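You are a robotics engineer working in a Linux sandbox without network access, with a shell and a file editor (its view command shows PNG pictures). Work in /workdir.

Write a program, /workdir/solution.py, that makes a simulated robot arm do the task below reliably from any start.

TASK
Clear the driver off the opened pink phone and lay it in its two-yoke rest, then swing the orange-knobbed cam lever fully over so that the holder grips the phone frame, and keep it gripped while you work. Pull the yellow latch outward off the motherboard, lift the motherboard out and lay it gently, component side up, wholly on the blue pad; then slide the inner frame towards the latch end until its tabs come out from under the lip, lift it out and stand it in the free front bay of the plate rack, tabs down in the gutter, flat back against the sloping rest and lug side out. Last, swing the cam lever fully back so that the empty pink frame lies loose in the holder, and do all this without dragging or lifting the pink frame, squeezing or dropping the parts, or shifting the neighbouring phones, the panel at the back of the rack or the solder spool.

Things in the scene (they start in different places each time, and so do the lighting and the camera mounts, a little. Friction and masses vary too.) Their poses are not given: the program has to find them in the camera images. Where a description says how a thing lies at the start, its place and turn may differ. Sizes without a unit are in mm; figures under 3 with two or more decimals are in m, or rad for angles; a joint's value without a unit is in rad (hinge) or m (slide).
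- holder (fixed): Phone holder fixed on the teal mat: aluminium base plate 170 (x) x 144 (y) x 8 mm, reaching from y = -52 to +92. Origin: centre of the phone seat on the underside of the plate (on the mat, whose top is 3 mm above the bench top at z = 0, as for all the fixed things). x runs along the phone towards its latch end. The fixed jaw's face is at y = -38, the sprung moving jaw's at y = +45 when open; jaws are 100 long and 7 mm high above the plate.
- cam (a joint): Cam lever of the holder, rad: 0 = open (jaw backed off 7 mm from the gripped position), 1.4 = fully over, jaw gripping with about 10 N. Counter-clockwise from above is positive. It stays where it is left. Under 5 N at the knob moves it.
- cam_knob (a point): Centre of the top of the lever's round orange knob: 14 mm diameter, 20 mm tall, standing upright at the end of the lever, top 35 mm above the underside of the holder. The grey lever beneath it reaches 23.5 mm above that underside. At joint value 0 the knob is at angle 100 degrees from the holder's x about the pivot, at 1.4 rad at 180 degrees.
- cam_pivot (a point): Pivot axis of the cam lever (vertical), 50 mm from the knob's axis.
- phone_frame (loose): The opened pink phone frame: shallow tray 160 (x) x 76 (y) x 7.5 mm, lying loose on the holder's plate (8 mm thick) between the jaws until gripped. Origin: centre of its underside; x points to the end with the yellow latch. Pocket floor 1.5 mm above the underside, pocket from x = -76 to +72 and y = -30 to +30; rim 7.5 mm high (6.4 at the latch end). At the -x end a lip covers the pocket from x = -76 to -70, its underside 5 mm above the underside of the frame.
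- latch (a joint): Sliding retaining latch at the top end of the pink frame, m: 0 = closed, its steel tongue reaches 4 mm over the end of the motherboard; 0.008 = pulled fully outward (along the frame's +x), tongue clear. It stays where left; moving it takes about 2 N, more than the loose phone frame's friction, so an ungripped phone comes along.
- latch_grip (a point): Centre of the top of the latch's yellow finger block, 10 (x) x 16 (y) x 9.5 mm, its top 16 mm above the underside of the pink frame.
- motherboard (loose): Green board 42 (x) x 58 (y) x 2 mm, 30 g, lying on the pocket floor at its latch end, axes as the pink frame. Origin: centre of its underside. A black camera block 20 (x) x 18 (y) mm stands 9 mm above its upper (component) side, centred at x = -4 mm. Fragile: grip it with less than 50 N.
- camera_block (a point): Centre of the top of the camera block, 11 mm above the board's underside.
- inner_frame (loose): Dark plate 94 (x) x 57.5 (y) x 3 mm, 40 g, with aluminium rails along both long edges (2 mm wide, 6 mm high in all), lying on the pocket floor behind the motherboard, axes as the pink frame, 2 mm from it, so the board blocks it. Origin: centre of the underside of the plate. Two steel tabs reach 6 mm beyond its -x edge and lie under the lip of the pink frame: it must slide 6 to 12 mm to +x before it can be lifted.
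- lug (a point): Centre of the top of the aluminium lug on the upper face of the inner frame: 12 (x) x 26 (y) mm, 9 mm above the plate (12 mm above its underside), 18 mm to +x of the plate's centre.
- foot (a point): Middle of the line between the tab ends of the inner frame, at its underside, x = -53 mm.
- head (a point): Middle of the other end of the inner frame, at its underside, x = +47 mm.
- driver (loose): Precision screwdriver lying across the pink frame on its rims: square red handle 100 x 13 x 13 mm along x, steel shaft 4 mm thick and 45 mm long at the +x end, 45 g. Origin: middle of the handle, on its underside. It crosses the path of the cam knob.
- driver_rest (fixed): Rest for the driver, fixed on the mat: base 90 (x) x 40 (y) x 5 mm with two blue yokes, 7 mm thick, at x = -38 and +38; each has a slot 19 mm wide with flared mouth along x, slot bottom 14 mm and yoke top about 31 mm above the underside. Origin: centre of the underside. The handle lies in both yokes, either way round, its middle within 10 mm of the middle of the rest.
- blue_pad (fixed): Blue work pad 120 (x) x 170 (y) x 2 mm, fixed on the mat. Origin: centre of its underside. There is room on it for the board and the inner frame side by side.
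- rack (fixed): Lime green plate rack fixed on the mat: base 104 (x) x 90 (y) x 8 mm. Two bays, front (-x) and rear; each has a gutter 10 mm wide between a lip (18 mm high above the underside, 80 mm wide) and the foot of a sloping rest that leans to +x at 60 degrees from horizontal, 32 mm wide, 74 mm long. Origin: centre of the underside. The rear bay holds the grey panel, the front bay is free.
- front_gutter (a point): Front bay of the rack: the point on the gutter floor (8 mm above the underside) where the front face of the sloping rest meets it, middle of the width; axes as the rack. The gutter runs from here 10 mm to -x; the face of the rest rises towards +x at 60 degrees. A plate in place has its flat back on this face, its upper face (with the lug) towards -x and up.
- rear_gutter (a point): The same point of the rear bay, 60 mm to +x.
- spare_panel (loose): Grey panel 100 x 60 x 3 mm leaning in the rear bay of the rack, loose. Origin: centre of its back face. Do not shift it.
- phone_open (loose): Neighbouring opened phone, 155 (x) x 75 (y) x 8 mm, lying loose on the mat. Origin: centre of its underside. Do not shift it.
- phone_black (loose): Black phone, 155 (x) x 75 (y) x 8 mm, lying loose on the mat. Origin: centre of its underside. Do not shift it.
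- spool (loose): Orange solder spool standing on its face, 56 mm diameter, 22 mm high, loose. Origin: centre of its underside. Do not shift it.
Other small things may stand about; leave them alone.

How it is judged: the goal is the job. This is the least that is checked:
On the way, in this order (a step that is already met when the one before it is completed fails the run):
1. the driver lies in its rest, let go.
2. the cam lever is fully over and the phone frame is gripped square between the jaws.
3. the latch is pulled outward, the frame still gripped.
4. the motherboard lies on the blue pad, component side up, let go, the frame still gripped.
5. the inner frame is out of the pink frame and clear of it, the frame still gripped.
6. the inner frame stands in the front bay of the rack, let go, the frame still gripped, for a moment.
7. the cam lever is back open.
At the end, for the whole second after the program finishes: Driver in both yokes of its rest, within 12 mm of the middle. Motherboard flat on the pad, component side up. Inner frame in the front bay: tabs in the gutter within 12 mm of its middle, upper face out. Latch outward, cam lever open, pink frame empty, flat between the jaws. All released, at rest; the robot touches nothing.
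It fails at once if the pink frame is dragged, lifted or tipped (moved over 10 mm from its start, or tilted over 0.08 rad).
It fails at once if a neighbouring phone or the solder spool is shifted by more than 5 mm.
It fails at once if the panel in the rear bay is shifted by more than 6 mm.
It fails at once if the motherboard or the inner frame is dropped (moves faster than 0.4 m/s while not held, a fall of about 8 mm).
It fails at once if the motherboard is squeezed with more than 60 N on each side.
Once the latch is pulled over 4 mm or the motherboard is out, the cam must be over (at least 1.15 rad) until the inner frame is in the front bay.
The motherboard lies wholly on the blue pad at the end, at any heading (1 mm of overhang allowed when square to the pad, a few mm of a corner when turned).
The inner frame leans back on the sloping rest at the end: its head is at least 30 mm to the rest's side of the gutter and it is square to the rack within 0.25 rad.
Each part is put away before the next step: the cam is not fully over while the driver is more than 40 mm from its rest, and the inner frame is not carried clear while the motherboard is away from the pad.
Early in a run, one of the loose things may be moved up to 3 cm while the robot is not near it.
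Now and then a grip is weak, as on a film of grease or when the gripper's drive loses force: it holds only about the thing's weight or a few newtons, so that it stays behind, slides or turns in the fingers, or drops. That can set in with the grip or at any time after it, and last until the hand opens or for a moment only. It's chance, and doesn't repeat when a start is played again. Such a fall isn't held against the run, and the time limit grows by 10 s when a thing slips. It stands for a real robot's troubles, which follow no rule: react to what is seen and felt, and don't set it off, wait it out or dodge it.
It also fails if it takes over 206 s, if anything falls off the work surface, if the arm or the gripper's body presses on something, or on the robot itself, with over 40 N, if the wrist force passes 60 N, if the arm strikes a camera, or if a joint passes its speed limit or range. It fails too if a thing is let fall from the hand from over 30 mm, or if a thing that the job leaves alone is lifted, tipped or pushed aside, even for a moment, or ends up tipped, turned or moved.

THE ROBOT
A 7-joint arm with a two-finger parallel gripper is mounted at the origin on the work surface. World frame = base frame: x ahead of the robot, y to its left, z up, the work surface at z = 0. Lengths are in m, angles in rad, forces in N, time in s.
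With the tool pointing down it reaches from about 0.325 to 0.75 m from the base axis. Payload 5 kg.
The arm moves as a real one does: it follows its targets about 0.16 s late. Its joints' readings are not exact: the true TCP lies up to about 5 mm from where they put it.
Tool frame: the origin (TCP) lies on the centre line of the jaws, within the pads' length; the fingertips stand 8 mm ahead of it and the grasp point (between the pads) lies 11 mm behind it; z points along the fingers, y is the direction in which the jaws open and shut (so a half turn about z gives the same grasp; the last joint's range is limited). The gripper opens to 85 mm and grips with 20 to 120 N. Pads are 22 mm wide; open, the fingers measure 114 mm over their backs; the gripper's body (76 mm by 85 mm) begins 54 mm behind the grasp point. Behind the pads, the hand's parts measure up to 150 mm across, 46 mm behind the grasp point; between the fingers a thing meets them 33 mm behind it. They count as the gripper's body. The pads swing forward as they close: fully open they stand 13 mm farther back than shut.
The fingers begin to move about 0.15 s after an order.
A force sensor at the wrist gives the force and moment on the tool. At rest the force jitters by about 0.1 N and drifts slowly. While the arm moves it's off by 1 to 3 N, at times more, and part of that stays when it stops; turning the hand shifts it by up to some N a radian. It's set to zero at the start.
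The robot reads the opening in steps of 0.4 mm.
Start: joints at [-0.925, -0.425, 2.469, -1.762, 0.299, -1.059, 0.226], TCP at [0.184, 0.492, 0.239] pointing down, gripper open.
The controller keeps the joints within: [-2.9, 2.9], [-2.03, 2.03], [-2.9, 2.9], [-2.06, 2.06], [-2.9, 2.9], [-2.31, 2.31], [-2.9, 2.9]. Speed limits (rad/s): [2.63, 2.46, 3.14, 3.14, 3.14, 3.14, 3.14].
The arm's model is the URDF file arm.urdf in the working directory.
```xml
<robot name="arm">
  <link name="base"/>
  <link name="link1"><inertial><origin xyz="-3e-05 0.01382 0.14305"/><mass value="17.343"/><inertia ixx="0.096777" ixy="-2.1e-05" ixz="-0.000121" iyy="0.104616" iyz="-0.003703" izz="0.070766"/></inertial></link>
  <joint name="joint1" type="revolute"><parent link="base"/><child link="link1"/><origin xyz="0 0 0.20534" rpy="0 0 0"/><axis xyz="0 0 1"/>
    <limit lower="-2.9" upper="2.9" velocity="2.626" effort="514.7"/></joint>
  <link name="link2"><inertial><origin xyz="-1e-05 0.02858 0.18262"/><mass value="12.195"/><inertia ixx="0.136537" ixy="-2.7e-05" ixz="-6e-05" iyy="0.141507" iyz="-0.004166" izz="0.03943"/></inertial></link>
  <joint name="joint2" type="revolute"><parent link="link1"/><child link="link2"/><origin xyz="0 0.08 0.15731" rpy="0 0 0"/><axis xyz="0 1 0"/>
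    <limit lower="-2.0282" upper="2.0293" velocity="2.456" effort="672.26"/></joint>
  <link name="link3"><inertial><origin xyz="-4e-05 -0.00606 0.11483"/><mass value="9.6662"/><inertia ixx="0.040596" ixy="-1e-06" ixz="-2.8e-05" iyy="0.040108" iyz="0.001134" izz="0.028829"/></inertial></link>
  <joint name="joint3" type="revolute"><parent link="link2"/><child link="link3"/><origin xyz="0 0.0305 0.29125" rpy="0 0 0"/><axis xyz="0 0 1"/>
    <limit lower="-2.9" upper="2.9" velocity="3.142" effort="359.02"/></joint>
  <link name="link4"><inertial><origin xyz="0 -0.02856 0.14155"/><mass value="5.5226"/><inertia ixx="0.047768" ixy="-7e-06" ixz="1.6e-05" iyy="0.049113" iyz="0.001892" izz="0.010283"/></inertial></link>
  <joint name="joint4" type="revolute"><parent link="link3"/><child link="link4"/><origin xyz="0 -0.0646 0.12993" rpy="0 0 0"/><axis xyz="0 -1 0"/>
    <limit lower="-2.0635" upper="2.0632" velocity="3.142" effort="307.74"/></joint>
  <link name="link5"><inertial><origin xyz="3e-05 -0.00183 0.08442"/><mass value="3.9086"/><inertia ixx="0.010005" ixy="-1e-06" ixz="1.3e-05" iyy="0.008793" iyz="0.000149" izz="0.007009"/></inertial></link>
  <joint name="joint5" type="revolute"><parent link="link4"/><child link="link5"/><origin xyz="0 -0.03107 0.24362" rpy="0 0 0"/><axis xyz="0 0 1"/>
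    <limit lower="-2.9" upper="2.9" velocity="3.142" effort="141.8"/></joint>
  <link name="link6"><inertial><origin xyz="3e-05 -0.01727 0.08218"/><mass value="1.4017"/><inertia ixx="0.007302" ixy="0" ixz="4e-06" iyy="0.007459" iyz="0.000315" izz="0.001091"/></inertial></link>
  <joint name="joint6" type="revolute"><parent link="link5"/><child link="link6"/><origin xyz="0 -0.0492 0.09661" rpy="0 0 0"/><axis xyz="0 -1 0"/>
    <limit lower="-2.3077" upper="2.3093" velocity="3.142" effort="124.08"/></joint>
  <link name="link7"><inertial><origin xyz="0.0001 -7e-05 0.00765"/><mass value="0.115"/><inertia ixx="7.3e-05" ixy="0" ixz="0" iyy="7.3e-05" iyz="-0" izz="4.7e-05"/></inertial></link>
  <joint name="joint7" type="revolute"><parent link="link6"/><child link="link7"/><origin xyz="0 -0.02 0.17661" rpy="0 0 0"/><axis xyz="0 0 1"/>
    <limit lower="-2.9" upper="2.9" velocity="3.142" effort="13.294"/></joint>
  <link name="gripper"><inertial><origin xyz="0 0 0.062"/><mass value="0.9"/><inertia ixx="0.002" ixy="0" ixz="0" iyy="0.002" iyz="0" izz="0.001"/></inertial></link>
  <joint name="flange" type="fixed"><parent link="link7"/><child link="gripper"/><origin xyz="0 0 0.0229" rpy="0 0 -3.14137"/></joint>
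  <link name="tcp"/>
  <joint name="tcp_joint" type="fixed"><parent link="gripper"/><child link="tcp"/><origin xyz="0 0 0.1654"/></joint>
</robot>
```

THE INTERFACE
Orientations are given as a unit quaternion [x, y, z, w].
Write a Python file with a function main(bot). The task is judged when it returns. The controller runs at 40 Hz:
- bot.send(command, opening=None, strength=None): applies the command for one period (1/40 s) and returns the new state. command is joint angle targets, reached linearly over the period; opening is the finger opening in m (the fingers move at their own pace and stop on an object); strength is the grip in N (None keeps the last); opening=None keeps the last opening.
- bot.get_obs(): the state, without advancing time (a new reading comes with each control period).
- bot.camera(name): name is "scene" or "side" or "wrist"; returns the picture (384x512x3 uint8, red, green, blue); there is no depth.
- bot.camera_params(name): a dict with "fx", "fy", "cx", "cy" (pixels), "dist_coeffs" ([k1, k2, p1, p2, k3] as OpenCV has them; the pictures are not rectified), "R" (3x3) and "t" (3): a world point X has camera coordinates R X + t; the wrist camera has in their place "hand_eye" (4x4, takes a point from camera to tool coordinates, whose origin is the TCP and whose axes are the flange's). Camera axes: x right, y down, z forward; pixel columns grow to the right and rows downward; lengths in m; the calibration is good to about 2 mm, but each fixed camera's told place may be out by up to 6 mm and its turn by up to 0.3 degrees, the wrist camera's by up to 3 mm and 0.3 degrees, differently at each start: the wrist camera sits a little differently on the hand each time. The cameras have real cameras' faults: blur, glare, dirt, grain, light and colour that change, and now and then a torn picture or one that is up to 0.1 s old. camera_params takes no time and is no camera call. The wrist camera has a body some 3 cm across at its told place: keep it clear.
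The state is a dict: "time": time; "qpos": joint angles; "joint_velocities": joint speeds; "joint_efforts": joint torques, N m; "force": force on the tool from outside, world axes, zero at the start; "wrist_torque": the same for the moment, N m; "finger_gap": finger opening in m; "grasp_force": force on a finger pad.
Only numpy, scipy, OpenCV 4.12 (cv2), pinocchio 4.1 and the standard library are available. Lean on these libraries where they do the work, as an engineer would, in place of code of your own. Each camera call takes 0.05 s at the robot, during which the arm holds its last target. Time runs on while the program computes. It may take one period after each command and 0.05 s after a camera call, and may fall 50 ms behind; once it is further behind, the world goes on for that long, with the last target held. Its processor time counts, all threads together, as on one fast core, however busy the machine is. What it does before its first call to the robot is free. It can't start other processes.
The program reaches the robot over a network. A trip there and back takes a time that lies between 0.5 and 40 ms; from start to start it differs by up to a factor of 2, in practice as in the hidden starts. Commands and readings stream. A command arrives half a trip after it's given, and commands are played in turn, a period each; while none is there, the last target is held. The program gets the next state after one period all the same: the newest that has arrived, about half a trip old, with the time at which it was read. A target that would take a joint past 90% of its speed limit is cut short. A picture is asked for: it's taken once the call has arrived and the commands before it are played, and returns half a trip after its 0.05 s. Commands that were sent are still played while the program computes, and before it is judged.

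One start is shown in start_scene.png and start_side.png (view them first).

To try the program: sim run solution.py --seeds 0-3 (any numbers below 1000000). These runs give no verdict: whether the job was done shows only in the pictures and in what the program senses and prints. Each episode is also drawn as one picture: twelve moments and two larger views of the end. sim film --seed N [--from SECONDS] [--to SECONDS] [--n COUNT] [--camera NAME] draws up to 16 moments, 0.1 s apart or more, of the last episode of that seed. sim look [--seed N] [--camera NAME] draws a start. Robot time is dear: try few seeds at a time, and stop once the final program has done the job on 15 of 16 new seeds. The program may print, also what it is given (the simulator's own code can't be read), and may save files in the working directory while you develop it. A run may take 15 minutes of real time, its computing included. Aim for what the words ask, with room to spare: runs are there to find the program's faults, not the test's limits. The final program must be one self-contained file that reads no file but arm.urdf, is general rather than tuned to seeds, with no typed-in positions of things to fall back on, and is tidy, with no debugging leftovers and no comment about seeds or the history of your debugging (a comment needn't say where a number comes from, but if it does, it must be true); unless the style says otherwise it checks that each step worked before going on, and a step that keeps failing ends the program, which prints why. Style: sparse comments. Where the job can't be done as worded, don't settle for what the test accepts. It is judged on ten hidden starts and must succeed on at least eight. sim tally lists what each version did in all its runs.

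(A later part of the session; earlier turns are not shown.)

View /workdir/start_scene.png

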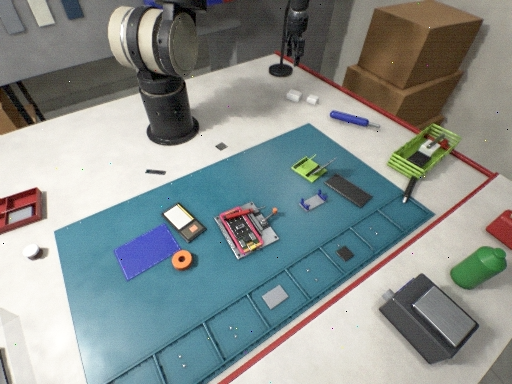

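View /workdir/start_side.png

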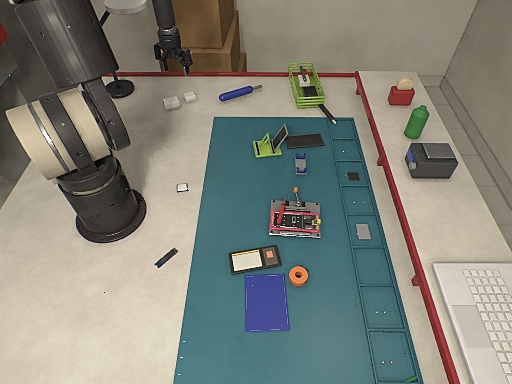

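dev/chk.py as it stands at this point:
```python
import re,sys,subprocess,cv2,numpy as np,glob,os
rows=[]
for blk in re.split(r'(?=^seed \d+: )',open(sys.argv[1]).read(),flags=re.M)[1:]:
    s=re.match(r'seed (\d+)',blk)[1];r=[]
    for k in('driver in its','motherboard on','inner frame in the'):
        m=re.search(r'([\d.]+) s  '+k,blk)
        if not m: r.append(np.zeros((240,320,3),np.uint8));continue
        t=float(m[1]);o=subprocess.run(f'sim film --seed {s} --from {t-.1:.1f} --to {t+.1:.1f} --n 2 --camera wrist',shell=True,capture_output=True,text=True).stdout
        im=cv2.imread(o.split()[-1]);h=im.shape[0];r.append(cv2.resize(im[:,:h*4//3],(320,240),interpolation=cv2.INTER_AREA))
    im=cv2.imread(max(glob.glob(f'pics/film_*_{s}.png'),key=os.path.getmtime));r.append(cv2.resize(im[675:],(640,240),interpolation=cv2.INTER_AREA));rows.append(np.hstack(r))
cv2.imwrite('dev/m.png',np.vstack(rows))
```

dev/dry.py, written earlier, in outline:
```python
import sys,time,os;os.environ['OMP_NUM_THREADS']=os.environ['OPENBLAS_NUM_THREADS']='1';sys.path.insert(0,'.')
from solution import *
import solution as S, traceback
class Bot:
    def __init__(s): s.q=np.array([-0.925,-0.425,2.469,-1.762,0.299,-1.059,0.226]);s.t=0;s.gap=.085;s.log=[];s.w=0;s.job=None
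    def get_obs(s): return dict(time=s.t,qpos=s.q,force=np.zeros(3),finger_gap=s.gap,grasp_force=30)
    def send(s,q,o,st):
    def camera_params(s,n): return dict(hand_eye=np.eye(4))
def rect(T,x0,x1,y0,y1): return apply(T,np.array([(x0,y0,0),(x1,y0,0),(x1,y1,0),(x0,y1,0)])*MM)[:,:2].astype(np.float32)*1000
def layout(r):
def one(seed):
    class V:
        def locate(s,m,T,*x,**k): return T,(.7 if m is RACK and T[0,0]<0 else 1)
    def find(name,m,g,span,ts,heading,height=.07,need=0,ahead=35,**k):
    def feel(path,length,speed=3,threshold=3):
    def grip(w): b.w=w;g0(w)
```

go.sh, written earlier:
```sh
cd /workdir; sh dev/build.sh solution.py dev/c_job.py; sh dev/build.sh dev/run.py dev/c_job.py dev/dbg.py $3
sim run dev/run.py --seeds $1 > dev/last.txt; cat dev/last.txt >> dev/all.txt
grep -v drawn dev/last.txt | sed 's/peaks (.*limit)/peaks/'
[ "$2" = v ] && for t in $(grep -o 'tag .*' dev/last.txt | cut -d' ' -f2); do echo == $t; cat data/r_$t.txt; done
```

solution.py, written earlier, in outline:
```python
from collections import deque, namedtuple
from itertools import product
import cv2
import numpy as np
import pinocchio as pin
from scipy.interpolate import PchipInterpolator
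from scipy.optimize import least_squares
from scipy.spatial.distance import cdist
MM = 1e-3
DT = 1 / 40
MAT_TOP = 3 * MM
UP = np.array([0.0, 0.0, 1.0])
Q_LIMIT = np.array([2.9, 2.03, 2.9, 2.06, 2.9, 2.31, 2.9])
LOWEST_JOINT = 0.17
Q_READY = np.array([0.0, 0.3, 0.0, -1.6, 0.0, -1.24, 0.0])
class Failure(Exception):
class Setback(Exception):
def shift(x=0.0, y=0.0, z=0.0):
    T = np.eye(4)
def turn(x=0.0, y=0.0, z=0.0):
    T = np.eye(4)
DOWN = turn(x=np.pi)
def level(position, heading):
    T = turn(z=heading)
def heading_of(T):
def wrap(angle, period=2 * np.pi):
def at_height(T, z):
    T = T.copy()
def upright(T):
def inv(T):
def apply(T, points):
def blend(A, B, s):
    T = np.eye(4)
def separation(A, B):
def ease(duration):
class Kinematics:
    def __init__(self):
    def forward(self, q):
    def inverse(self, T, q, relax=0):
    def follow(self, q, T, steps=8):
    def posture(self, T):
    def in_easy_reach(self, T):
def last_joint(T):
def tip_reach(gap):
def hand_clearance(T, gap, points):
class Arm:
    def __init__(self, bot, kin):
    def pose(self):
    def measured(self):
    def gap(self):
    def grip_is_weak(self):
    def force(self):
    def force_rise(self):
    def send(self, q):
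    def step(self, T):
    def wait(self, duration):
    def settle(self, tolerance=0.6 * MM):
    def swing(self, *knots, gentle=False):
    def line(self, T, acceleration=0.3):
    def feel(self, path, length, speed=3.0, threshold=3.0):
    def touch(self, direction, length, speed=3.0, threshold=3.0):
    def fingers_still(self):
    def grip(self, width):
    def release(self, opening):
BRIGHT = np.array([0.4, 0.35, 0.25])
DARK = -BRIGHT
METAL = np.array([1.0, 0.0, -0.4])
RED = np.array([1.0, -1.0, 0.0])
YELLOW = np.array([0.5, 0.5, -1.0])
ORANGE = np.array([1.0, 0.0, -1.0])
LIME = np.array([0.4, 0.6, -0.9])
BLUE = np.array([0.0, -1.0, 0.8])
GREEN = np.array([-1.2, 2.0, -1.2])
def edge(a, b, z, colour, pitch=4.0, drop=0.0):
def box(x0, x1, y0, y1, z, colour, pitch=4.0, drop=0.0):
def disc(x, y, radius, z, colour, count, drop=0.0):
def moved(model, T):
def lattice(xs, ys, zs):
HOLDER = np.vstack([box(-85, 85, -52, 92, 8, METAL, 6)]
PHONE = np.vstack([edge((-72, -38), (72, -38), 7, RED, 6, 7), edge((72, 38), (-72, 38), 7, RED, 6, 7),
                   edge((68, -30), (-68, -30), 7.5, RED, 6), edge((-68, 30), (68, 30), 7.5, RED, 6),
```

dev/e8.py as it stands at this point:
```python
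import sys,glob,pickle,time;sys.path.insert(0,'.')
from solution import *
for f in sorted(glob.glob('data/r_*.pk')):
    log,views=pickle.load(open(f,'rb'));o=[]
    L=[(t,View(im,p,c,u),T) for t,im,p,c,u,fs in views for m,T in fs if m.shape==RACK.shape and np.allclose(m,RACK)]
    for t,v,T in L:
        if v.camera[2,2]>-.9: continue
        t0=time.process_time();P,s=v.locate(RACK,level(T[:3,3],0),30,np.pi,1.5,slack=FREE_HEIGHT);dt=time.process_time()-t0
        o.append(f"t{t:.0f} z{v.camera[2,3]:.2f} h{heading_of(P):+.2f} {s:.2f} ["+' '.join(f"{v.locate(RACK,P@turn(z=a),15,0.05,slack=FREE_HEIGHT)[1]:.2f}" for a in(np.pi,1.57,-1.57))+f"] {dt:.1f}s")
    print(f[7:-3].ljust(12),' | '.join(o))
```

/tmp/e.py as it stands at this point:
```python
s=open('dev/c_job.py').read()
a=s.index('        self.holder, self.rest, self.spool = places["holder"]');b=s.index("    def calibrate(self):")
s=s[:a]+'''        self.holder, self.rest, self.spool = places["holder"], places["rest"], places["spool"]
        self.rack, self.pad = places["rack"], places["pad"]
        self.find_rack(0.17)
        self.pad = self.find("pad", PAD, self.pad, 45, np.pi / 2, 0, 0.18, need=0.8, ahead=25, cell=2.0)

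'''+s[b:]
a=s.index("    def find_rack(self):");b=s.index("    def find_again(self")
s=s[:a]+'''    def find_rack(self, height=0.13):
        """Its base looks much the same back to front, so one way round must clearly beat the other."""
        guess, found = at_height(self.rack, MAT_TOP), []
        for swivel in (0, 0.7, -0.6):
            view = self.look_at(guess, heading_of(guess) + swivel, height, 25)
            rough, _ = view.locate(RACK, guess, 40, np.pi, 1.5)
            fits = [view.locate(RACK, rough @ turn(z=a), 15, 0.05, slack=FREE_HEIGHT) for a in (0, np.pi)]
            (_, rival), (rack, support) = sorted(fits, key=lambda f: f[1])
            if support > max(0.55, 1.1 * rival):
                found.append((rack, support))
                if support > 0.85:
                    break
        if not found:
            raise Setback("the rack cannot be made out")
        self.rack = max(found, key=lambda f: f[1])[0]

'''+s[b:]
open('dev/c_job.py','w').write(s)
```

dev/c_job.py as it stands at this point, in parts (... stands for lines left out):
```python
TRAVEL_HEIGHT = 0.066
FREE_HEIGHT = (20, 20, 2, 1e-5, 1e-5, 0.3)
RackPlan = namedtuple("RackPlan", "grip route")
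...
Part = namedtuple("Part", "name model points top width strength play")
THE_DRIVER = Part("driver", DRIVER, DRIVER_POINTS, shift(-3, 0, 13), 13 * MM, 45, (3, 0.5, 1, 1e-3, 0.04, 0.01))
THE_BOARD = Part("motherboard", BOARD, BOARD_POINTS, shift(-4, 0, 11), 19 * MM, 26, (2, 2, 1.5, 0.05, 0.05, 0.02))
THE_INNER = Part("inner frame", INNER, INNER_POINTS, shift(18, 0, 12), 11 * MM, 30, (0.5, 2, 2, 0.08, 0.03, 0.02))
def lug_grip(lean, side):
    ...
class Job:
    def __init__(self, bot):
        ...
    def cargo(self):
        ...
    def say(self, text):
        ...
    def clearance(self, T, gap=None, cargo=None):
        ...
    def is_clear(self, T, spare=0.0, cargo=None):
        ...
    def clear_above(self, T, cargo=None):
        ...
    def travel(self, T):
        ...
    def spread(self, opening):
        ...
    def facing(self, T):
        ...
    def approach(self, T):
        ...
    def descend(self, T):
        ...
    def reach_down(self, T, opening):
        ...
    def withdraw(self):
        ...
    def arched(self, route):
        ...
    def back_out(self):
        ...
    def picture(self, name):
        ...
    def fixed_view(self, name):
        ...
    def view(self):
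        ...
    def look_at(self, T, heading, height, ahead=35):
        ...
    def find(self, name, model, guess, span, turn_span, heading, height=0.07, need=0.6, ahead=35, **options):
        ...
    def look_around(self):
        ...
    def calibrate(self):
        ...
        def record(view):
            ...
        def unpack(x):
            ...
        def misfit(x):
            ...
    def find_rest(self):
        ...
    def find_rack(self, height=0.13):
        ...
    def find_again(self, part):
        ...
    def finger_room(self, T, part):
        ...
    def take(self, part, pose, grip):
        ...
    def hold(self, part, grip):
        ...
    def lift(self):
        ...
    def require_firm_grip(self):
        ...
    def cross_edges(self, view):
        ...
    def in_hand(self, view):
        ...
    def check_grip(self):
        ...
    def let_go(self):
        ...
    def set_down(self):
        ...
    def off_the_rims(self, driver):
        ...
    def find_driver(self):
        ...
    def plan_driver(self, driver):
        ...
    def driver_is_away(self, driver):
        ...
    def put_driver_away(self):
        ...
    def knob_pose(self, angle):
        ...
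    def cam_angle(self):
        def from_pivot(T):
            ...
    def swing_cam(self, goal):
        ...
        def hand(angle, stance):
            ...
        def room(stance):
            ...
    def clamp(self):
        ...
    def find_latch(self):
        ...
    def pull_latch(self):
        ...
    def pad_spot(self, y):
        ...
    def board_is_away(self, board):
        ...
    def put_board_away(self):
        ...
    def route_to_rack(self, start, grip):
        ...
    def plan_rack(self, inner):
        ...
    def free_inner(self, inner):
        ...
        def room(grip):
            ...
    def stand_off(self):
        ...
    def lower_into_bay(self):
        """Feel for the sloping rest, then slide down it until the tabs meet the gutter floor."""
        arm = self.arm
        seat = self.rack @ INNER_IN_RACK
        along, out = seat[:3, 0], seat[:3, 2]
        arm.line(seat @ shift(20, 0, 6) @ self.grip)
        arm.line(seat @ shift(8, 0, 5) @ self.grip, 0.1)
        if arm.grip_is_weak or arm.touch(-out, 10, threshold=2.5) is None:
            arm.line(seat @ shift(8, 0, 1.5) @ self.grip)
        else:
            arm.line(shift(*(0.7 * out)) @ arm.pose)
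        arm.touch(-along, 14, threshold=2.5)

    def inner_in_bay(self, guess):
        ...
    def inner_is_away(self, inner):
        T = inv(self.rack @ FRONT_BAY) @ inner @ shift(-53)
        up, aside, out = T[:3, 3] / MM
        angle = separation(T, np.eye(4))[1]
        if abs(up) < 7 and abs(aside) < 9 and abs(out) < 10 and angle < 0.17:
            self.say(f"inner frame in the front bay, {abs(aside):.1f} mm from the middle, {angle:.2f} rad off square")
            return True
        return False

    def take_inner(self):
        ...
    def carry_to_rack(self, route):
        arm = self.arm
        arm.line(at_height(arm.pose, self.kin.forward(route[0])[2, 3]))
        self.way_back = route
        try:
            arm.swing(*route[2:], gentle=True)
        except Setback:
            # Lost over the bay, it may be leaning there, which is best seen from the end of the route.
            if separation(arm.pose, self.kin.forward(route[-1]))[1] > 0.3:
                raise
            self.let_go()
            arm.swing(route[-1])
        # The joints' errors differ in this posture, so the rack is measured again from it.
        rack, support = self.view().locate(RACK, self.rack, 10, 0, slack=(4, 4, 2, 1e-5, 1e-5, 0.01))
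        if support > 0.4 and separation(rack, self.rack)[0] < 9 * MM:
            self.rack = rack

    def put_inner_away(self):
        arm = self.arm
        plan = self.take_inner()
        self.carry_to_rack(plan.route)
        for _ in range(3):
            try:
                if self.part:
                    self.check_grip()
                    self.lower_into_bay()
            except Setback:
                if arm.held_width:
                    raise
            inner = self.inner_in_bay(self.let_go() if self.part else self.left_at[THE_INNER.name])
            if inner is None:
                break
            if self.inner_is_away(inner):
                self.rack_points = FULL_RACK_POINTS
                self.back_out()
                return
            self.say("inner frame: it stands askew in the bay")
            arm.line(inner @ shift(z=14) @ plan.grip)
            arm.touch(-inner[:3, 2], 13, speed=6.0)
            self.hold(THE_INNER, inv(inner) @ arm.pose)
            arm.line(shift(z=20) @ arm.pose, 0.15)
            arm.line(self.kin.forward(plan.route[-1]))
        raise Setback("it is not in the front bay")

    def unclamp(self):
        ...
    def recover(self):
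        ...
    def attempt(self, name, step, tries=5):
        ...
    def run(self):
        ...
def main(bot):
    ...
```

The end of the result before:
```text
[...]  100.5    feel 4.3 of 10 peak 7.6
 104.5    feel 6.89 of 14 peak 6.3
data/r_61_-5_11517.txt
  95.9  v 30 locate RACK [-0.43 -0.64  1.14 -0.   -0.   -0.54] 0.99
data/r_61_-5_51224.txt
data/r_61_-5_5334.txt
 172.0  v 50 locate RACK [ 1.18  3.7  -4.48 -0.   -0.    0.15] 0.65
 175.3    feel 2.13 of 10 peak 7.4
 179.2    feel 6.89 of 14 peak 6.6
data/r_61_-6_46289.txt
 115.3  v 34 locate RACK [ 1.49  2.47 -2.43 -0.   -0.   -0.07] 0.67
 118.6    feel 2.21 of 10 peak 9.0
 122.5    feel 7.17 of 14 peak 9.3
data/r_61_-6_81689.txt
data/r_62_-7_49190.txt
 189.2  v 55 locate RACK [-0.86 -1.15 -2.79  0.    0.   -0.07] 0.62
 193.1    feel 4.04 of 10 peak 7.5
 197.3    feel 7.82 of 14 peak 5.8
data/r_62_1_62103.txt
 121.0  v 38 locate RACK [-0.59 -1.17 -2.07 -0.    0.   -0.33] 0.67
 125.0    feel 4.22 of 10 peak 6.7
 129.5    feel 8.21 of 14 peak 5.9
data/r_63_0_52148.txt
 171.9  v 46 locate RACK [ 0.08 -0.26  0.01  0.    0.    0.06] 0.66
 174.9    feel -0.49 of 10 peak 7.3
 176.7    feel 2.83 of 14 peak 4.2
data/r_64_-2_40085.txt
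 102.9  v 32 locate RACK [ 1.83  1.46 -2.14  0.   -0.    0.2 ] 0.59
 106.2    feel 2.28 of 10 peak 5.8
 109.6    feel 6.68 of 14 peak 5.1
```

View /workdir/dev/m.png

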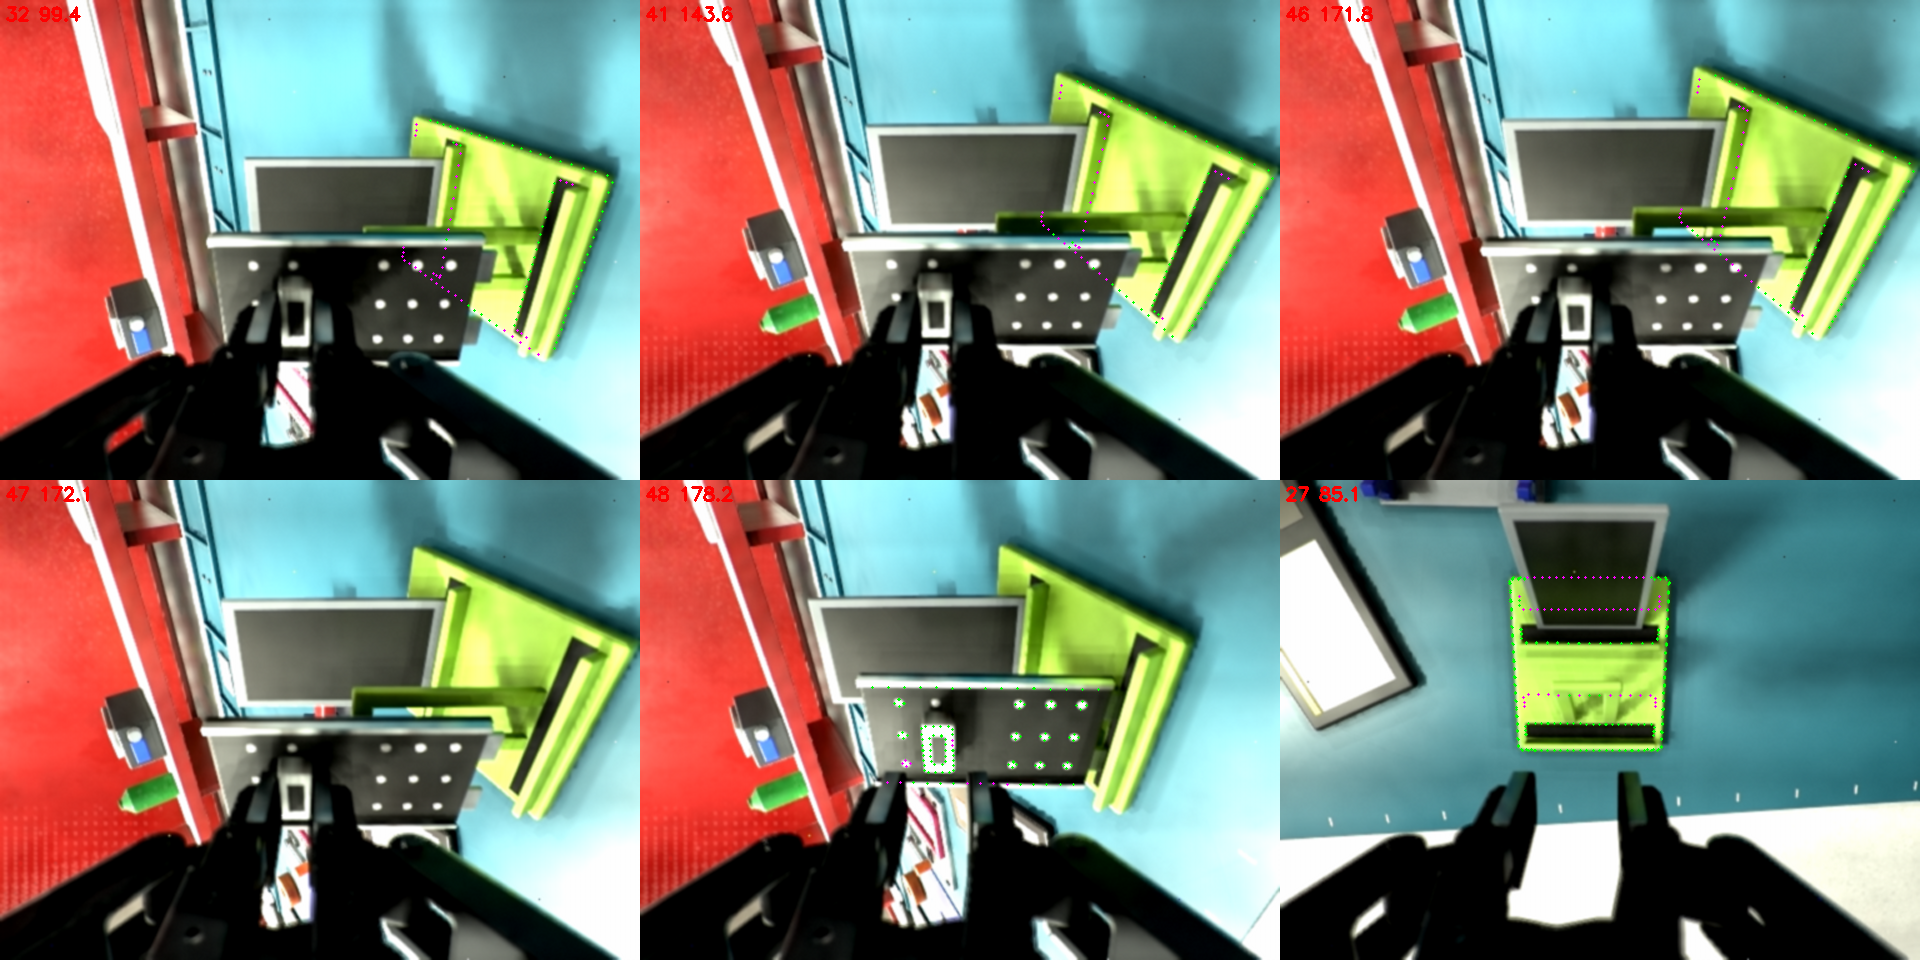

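```bash
cd /workdir && cat > dev/e9.py <<'E'
import sys,glob,pickle,re;sys.path.insert(0,'.')
from solution import *
np.set_printoptions(precision=1,suppress=True)
for f in sorted(glob.glob('data/r_*.pk')):
    log,views=pickle.load(open(f,'rb'))
    L=[(t,c,T) for t,im,p,c,u,fs in views for m,T in fs if m.shape==RACK.shape and np.allclose(m,RACK) and T[0,0]>0]
    top=[l for l in L if l[1][2,2]<-.9];ob=[l for l in L if l[1][2,2]>-.9]
    m=re.findall(r'feel (\S+) of 10 peak \S+\n.*feel (\S+) of 14',open(f[:-2]+'txt').read())
    if not ob or not m or 'None' in m[-1]: continue
    A=top[-1][2];_,c,B=ob[-1];d=(inv(A)@B)[:3,3]*1e3;a,b=map(float,m[-1])
    out,al=SLOPE[:3,2],SLOPE[:3,0];early=(5-a)*out+(8-b)*al
    eye=apply(inv(A),c[:3,3])*1e3;ray=np.array([-52,45*np.sign(eye[1]),0])-eye;ray/=np.linalg.norm(ray)
    k=early[[0,2]]@ray[[0,2]]/(ray[[0,2]]**2).sum()
    print(f[7:-3].ljust(12),'remeasured err out/along',np.r_[5-a,8-b],' top-view err',np.r_[(d+early)@out,(d+early)@al],'aside',(d+k*ray)[1].round(1),'ray',ray)
E
python3 dev/e9.py
```

```text
48_8_77588   remeasured err out/along [1.4 0.5]  top-view err [-0.3 -2.7] aside -3.6 ray [ 0.4  0.2 -0.9]
49_-2_78918  remeasured err out/along [1.1 0.5]  top-view err [-0.5 -4.1] aside -0.6 ray [ 0.1 -0.5 -0.9]
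50_11_54362  remeasured err out/along [2.2 2. ]  top-view err [-0.3 -2. ] aside -1.9 ray [ 0.2 -0.4 -0.9]
50_13_56197  remeasured err out/along [-0.1  0.2]  top-view err [-1.  -4.1] aside -1.7 ray [ 0.2 -0.4 -0.9]
50_8_10289   remeasured err out/along [2.7 1.6]  top-view err [-0.2  0.7] aside 0.7 ray [ 0.3  0.4 -0.9]
51_4_90764   remeasured err out/along [2.9 2. ]  top-view err [-0.3  0.3] aside 0.7 ray [ 0.3  0.4 -0.9]
53_0_73526   remeasured err out/along [3.3 1.1]  top-view err [-0.1 -1.8] aside 1.9 ray [ 0.3  0.4 -0.9]
53_4_74288   remeasured err out/along [3.  2.5]  top-view err [-0.5 -2.4] aside -3.7 ray [ 0.2 -0.4 -0.9]
54_-7_70396  remeasured err out/along [3.  0.8]  top-view err [-0.1 -2. ] aside -3.8 ray [ 0.5  0.  -0.9]
55_-4_31711  remeasured err out/along [0.5 5. ]  top-view err [-0.2  2.4] aside 1.5 ray [ 0.1 -0.5 -0.9]
55_-4_45538  remeasured err out/along [1.1 0.6]  top-view err [ 0.3 -2. ] aside -0.5 ray [ 0.1 -0.5 -0.8]
56_0_44762   remeasured err out/along [4.7 2.5]  top-view err [-0.3  0.1] aside 0.9 ray [ 0.4  0.2 -0.9]
59_-8_6767   remeasured err out/along [2.9 1.2]  top-view err [-0.4  0.2] aside 1.8 ray [ 0.4  0.2 -0.9]
59_7_8392    remeasured err out/along [0.1 0.7]  top-view err [-0.5 -2.5] aside -1.8 ray [ 0.1 -0.5 -0.9]
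60_-6_74272  remeasured err out/along [2.3 0.5]  top-view err [ 0.2 -0.5] aside 1.1 ray [ 0.4  0.3 -0.9]
60_-7_27360  remeasured err out/along [-1.1 -0. ]  top-view err [-1.1 -4.3] aside -0.7 ray [ 0.1 -0.5 -0.8]
61_-4_5629   remeasured err out/along [0.7 1.1]  top-view err [-0.1 -2.2] aside -1.1 ray [ 0.1 -0.5 -0.8]
61_-5_5334   remeasured err out/along [2.9 1.1]  top-view err [-0.4 -2.2] aside 2.8 ray [ 0.4  0.3 -0.9]
61_-6_46289  remeasured err out/along [2.8 0.8]  top-view err [ 0.3 -0.5] aside 1.6 ray [ 0.4  0.3 -0.9]
62_-7_49190  remeasured err out/along [1.  0.2]  top-view err [ 0.3 -2.7] aside -0.7 ray [-0.  -0.6 -0.8]
62_1_62103   remeasured err out/along [ 0.8 -0.2]  top-view err [ 0.3 -2.3] aside -1.0 ray [ 0.1 -0.5 -0.8]
63_0_52148   remeasured err out/along [5.5 5.2]  top-view err [-2.3  0. ] aside 3.2 ray [ 0.3  0.4 -0.9]
64_-2_40085  remeasured err out/along [2.7 1.3]  top-view err [0.1 0.4] aside 0.9 ray [ 0.4  0.2 -0.9]
```

```bash
cd /workdir && cat > /tmp/e.py <<'E'
s=open('dev/c_job.py').read()
a=s.index("        # The joints' errors differ in this posture");b=s.index("    def put_inner_away(self):")
s=s[:a]+"\n"+s[b:]
for x,y in [("arm.touch(-out, 10, threshold","arm.touch(-out, 11, threshold"),("arm.touch(-along, 14,","arm.touch(-along, 17,"),("if abs(up) < 7 and abs(aside)","if -12 < up < 7 and abs(aside)")]:
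    assert x in s; s=s.replace(x,y)
open('dev/c_job.py','w').write(s)
E
python3 /tmp/e.py && sh dev/go.sh 221 v | cut -c1-170 | awk '$1+0>84 || !($1+0)'
```

```text
seed 221: ran (125.54 s, 1.77 s of it while the program computed)
  peaks: {'wrist_N': 14.76, 'joint_speed': 0.59}
  printed:
     107.8 s  inner frame in the front bay, 1.2 mm from the middle, 0.01 rad off square
     123.9 s  cam at -0.05 rad
     123.9 s  done
    tag 63_0_9443 weak [74]
== 63_0_9443
  84.1  v 27 locate RACK [ 0.48 -0.71  0.   -0.   -0.   -0.28] 1.0
  84.1  v 27 locate RACK [ 0.21 -0.02  0.57 -0.   -0.   -0.02] 1.0
  84.2  v 27 locate RACK [-0.94 -0.05  0.87 -0.   -0.   -0.03] 0.51
  84.4 plan (array([  18.  ,    0.36,   14.62, -121.26,  121.26,   12.17]), array([-1.19,  0.92, -0.24, -1.95,  1.53, -1.24, -1.14]))
  87.0  v 28 locate INNER [ 1.39 -0.33 -0.    0.   -0.   -0.24] 1.0
  89.5    grip 11.1 22.5 [-0.66  0.22  6.16] 7.0
  89.8  v 29 cross 31 4 22
  91.3  v 30 cross 31 31 23
  92.6  v 31 cross 29 29 32
  98.4  v 32 cross 33 31 32
 102.5    feel 5.56 of 11 peak 7.6
 106.3    feel 8.13 of 17 peak 4.1
 108.0  v 33 locate INNER [ 0.27  1.44 -1.57 -0.11  0.63  0.03] 1.0
 108.1  v 33 locate INNER [ 0.66  1.17 -0.98 -0.15  0.59  0.  ] 1.0
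 108.1 inner frame in the front bay, 1.2 mm from the middle, 0.01 rad off square
 113.9  v 34 locate KNOB [ 13.12 -32.27  -0.    -0.     0.    -0.  ] 1.0
 121.4    feel 4.51 of 6.5 peak 8.2
 124.1  v 35 locate KNOB [12.68 34.47 -0.    0.    0.    0.  ] 1.0
 124.1 cam at -0.05 rad
 124.1 done
```

```bash
cd /workdir && sim run solution.py --seeds 230-235 | tee dev/f4.txt | grep -v drawn | sed 's/peaks (.*limit)/peaks/'; python3 dev/chk.py dev/f4.txt
```

View /workdir/dev/m.png

```text
seed 230: ran (125.54 s, 1.25 s of it while the program computed)
  peaks: {'wrist_N': 17.15, 'joint_speed': 0.59}
  printed:
      41.4 s  driver in its rest, 0.1 mm from the middle
      54.5 s  cam at 1.42 rad
      66.7 s  latch pulled from -0.5 to 8.0 mm
      82.6 s  motherboard on the pad, 26 mm inside its edge
     108.5 s  inner frame in the front bay, 1.3 mm from the middle, 0.01 rad off square
     124.1 s  cam at -0.04 rad
     124.1 s  done
seed 231: ran (127.38 s, 1.32 s of it while the program computed)
  peaks: {'wrist_N': 15.42, 'joint_speed': 0.59}
  printed:
      43.9 s  driver in its rest, 0.4 mm from the middle
      56.1 s  cam at 1.43 rad
      68.2 s  latch pulled from -0.1 to 8.6 mm
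      84.3 s  motherboard on the pad, 26 mm inside its edge
     110.6 s  inner frame in the front bay, 1.7 mm from the middle, 0.04 rad off square
     125.9 s  cam at -0.04 rad
     125.9 s  done
seed 232: ran (140.77 s, 1.51 s of it while the program computed)
  peaks: {'wrist_N': 14.72, 'joint_speed': 0.59}
  printed:
      31.7 s  driver: the grip is weak
      53.6 s  driver in its rest, 0.0 mm from the middle
      67.3 s  cam at 1.42 rad
      79.4 s  latch pulled from -0.2 to 8.5 mm
      95.4 s  motherboard on the pad, 26 mm inside its edge
     122.9 s  inner frame in the front bay, 1.5 mm from the middle, 0.03 rad off square
     139.3 s  cam at -0.03 rad
     139.3 s  done
seed 233: ran (132.6 s, 1.53 s of it while the program computed)
  peaks: {'wrist_N': 16.77, 'joint_speed': 0.59}
  printed:
      41.8 s  driver in its rest, 0.3 mm from the middle
      55.1 s  cam at 1.40 rad
      68.0 s  latch pulled from -0.6 to 7.9 mm
      84.1 s  motherboard on the pad, 26 mm inside its edge
      92.3 s  inner frame: the grip is weak
     115.7 s  inner frame in the front bay, 0.5 mm from the middle, 0.02 rad off square
     131.1 s  cam at -0.05 rad
     131.1 s  done
seed 234: ran (133.08 s, 1.88 s of it while the program computed)
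  peaks: {'wrist_N': 18.44, 'joint_speed': 0.7}
  printed:
      46.8 s  driver in its rest, 0.5 mm from the middle
      60.4 s  cam at 1.42 rad
      73.3 s  latch pulled from 0.0 to 7.9 mm
      89.0 s  motherboard on the pad, 26 mm inside its edge
     115.3 s  inner frame in the front bay, 2.3 mm from the middle, 0.01 rad off square
     131.6 s  cam at -0.06 rad
     131.6 s  done
seed 235: ran (30.94 s, 1.28 s of it while the program computed)
  peaks: {'wrist_N': 18.44, 'joint_speed': 0.59}
  printed:
      28.8 s  giving up: the hand cannot get at the driver's rest
6 run
```

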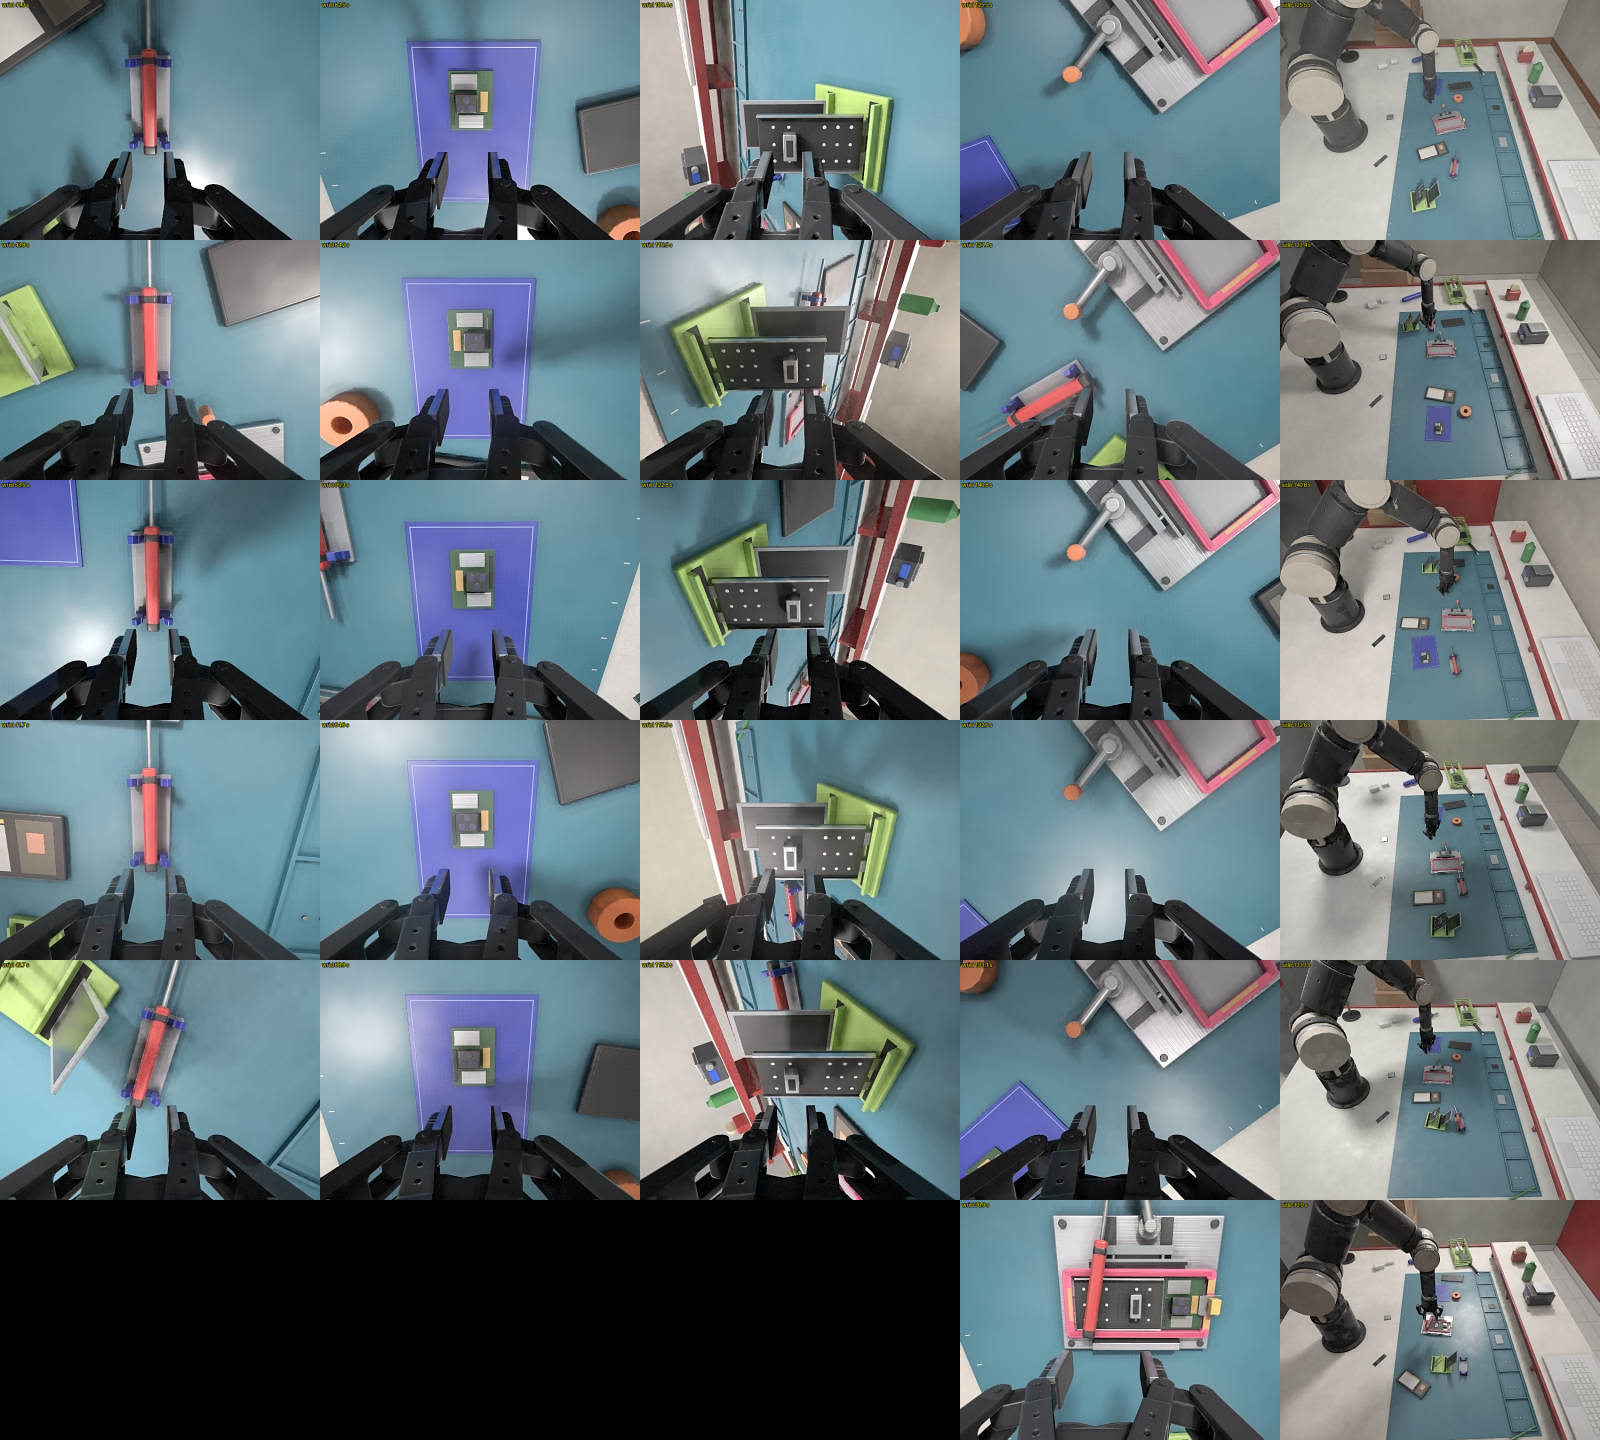

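```bash
cd /workdir && sh dev/go.sh 235 v | cut -c1-170 | grep -e tag -e RACK -e REST -e DRIVER -e cal; sim film --seed 235 --from 5 --to 28 --n 12 --camera wrist; cat dev/lay.py | head -30
```

```text
    tag 51_2_82617 weak []
   7.7  v 4 locate RACK [ 9.1   5.7   0.    0.    0.   -5.14] 1.0
   7.7  v 4 locate RACK [0.26 0.01 1.25 0.   0.   0.  ] 1.0
   7.8  v 4 locate RACK [ 8.23 -0.12  2.31 -0.   -0.   -0.04] 0.51
  24.8 cal [ 1.69  2.29 -2.1  -0.16 -0.03  0.04] 347.3 [514.52  28.59   3.01  -0.06  -0.01  -8.12] rack [ 530.36 -202.31    4.25    0.      0.     -5.13]
  27.6  v 11 locate REST [ 3.8   2.7   0.67 -0.   -0.   85.57] 0.83
  29.4  v 12 locate DRIVER [ 7.62 15.86  0.   -0.    0.   -9.82] 0.97
picture: /workdir/pics/part_72_235.png
import numpy as np, cv2
np.set_printoptions(precision=3,suppress=True,linewidth=150)
K=np.array([[345.12,0,263.217],[0,344.747,191.98],[0,0,1]]);D=np.array([-5.457e-02,6.415e-02,2.8e-04,-1e-05,-2.073e-02])
R=np.array([[ 0.99940662, -0.0340843 ,  0.00496615],[-0.02277841, -0.76216587, -0.64698094],[ 0.02583692,  0.64648392, -0.76249   ]]);t=np.array([-0.54280261,  0.06757006,  1.15870675])
ref=cv2.undistort(cv2.imread('dev/s_side.png'),K,D)
def bp(u,v,z):
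    r=R.T@np.linalg.solve(K,[u,v,1]);c=-R.T@t;return (c+r*(z-c[2])/r[2])[:2]
s=cv2.SIFT_create(contrastThreshold=.015);k0,d0=s.detectAndCompute(ref,None)
out=[]
for i in range(6,62):
    im=cv2.undistort(cv2.imread(f'pics/look_{i}.png'),K,D);k,d=s.detectAndCompute(im,None)
    ms=[a for a,b in cv2.BFMatcher().knnMatch(d,d0,2) if a.distance<.8*b.distance]
    H,inl=cv2.findHomography(np.float32([k[a.queryIdx].pt for a in ms]),np.float32([k0[a.trainIdx].pt for a in ms]),cv2.RANSAC,2.5)
    w=cv2.warpPerspective(im,H,(512,384));h=cv2.cvtColor(cv2.medianBlur(w,3),cv2.COLOR_BGR2HSV);r=[]
    for lo,hi,z in [((30,90,60),(50,255,255),.012),((108,100,50),(130,255,255),.005),((165,90,60),(180,255,255),.018)]:
        m=cv2.inRange(h,lo,hi);m[:115]=0;m[:,345:]=0;m[:,:175]=0;m=cv2.morphologyEx(m,cv2.MORPH_CLOSE,np.ones((7,7)))
        cs=cv2.findContours(m,0,1)[0]
        if not cs: r+=[np.nan]*2;continue
        c=max(cs,key=cv2.contourArea);r+=list(bp(*cv2.minAreaRect(c)[0],z))
    print(i-1,inl.sum(),np.array(r));out.append(r)
print([bp(*p,0.003) for p in [(214,117),(353,118),(173,383),(420,383),(374,383)]])
```

```bash
cd /workdir && cat > dev/e10.py <<'E'
import sys,glob,pickle,re;sys.path.insert(0,'.');sys.path.insert(0,'dev')
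from dry import *
log,views=pickle.load(open(glob.glob('data/r_*82617.pk')[0],'rb'))
g=lambda M:[T for t,im,p,c,u,fs in views for m,T in fs if m.shape==M.shape and np.allclose(m,M)]
b=Bot();j=Job(b);j.rack=g(RACK)[1];j.rest=g(REST)[-1]
print(apply(inv(j.rack),j.rest[:3,3])*1e3,heading_of(inv(j.rack)@j.rest),j.rest[:3,3])
for lean in (0,.3,-.3,.55,-.55,.75,-.75):
  for flip in (0,np.pi):
    o=[]
    for roll in np.arange(-5,6)*.13:
        along=4;tips = shift(along - 6 * np.sin(lean), 0, 2.3 + 11 * abs(np.sin(lean)))
        grip = tips @ turn(y=lean) @ turn(z=flip) @ shift(z=8.2) @ DOWN
        axis = 14 + 6.5 * (np.cos(roll) + abs(np.sin(roll)))
        seat = j.rest @ shift((4 - along) / 6, 0, axis) @ turn(x=roll) @ shift(z=-6.5)
        P=[seat@grip@shift(z=z) for z in(0,-25,-50)];c=lambda L:min(j.clearance(T,.024,apply(inv(grip),DRIVER_POINTS)) for T in L)*1e3
        o.append(f"{c(P+[shift(z=18)@seat@grip]):3.0f}/{c([shift(z=z)@P[1] for z in(25,50,75)]):3.0f}"+(' ' if all(j.kin.in_easy_reach(T) for T in P+[shift(z=25)@j.clear_above(P[-1])]) else 'x'))
    print(f"{lean:5}",*o)
E
python3 dev/e10.py
```

View /workdir/pics/part_72_235.png

```text
[109.88 -11.2   -0.58] 1.5829072637058272 [ 0.64 -0.22  0.  ]
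    0   0/  0    0/  0    0/  0    0/  0    0/  0    0/  6    0/ 12    0/ 18x   7/ 24x  19/ 27x  32/ 31x
    0   0/  0    0/  0    0/  0    0/  0    0/  0    0/  6    0/ 12    0/ 18x   7/ 24x  19/ 27x  32/ 31x
  0.3   0/  0    0/  0    0/  0    0/  0    0/  0    0/  5    0/ 12    0/ 18x   4/ 23x  15/ 26x  26/ 30x
  0.3   0/  0    0/  0    0/  0    0/  0    0/  0    0/  5    0/ 12    0/ 18x   4/ 23x  15/ 26x  26/ 30x
 -0.3   0/  0    0/  0    0/  0    0/  0    0/  0    0/  6    0/ 12x   0/ 18x   7/ 24x  18/ 27x  32/ 31x
 -0.3   0/  0    0/  0    0/  0    0/  0    0/  0    0/  6    0/ 12x   0/ 18x   7/ 24x  18/ 27x  32/ 31x
 0.55   0/  0    0/  0    0/  0    0/  0    0/  0    0/  3    0/ 11    0/ 17    2/ 22x  13/ 25x  23/ 28x
 0.55   0/  0    0/  0    0/  0    0/  0    0/  0    0/  3    0/ 11    0/ 17    2/ 22x  13/ 25x  23/ 28x
-0.55   0/  0    0/  0    0/  0    0/  0    0/  0    0/  6x   0/ 12x   0/ 18x   8/ 22x  19/ 25x  31/ 29x
-0.55   0/  0    0/  0    0/  0    0/  0    0/  0    0/  6x   0/ 12x   0/ 18x   8/ 22x  19/ 25x  31/ 29x
 0.75   0/  0    0/  0    0/  0    0/  0    0/  0    0/  3    0/ 11    0/ 16    3/ 21x  11/ 23x  22/ 26x
 0.75   0/  0    0/  0    0/  0    0/  0    0/  0    0/  3    0/ 11    0/ 16    3/ 21x  11/ 23x  22/ 26x
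-0.75   0/  0    0/  0    0/  0    0/  1    0/  2    0/  6x   0/ 13x   1/ 18x  10/ 21x  20/ 24x  31/ 26x
-0.75   0/  0    0/  0    0/  0    0/  1    0/  2    0/  6x   0/ 13x   1/ 18x  10/ 21x  20/ 24x  31/ 26x
```

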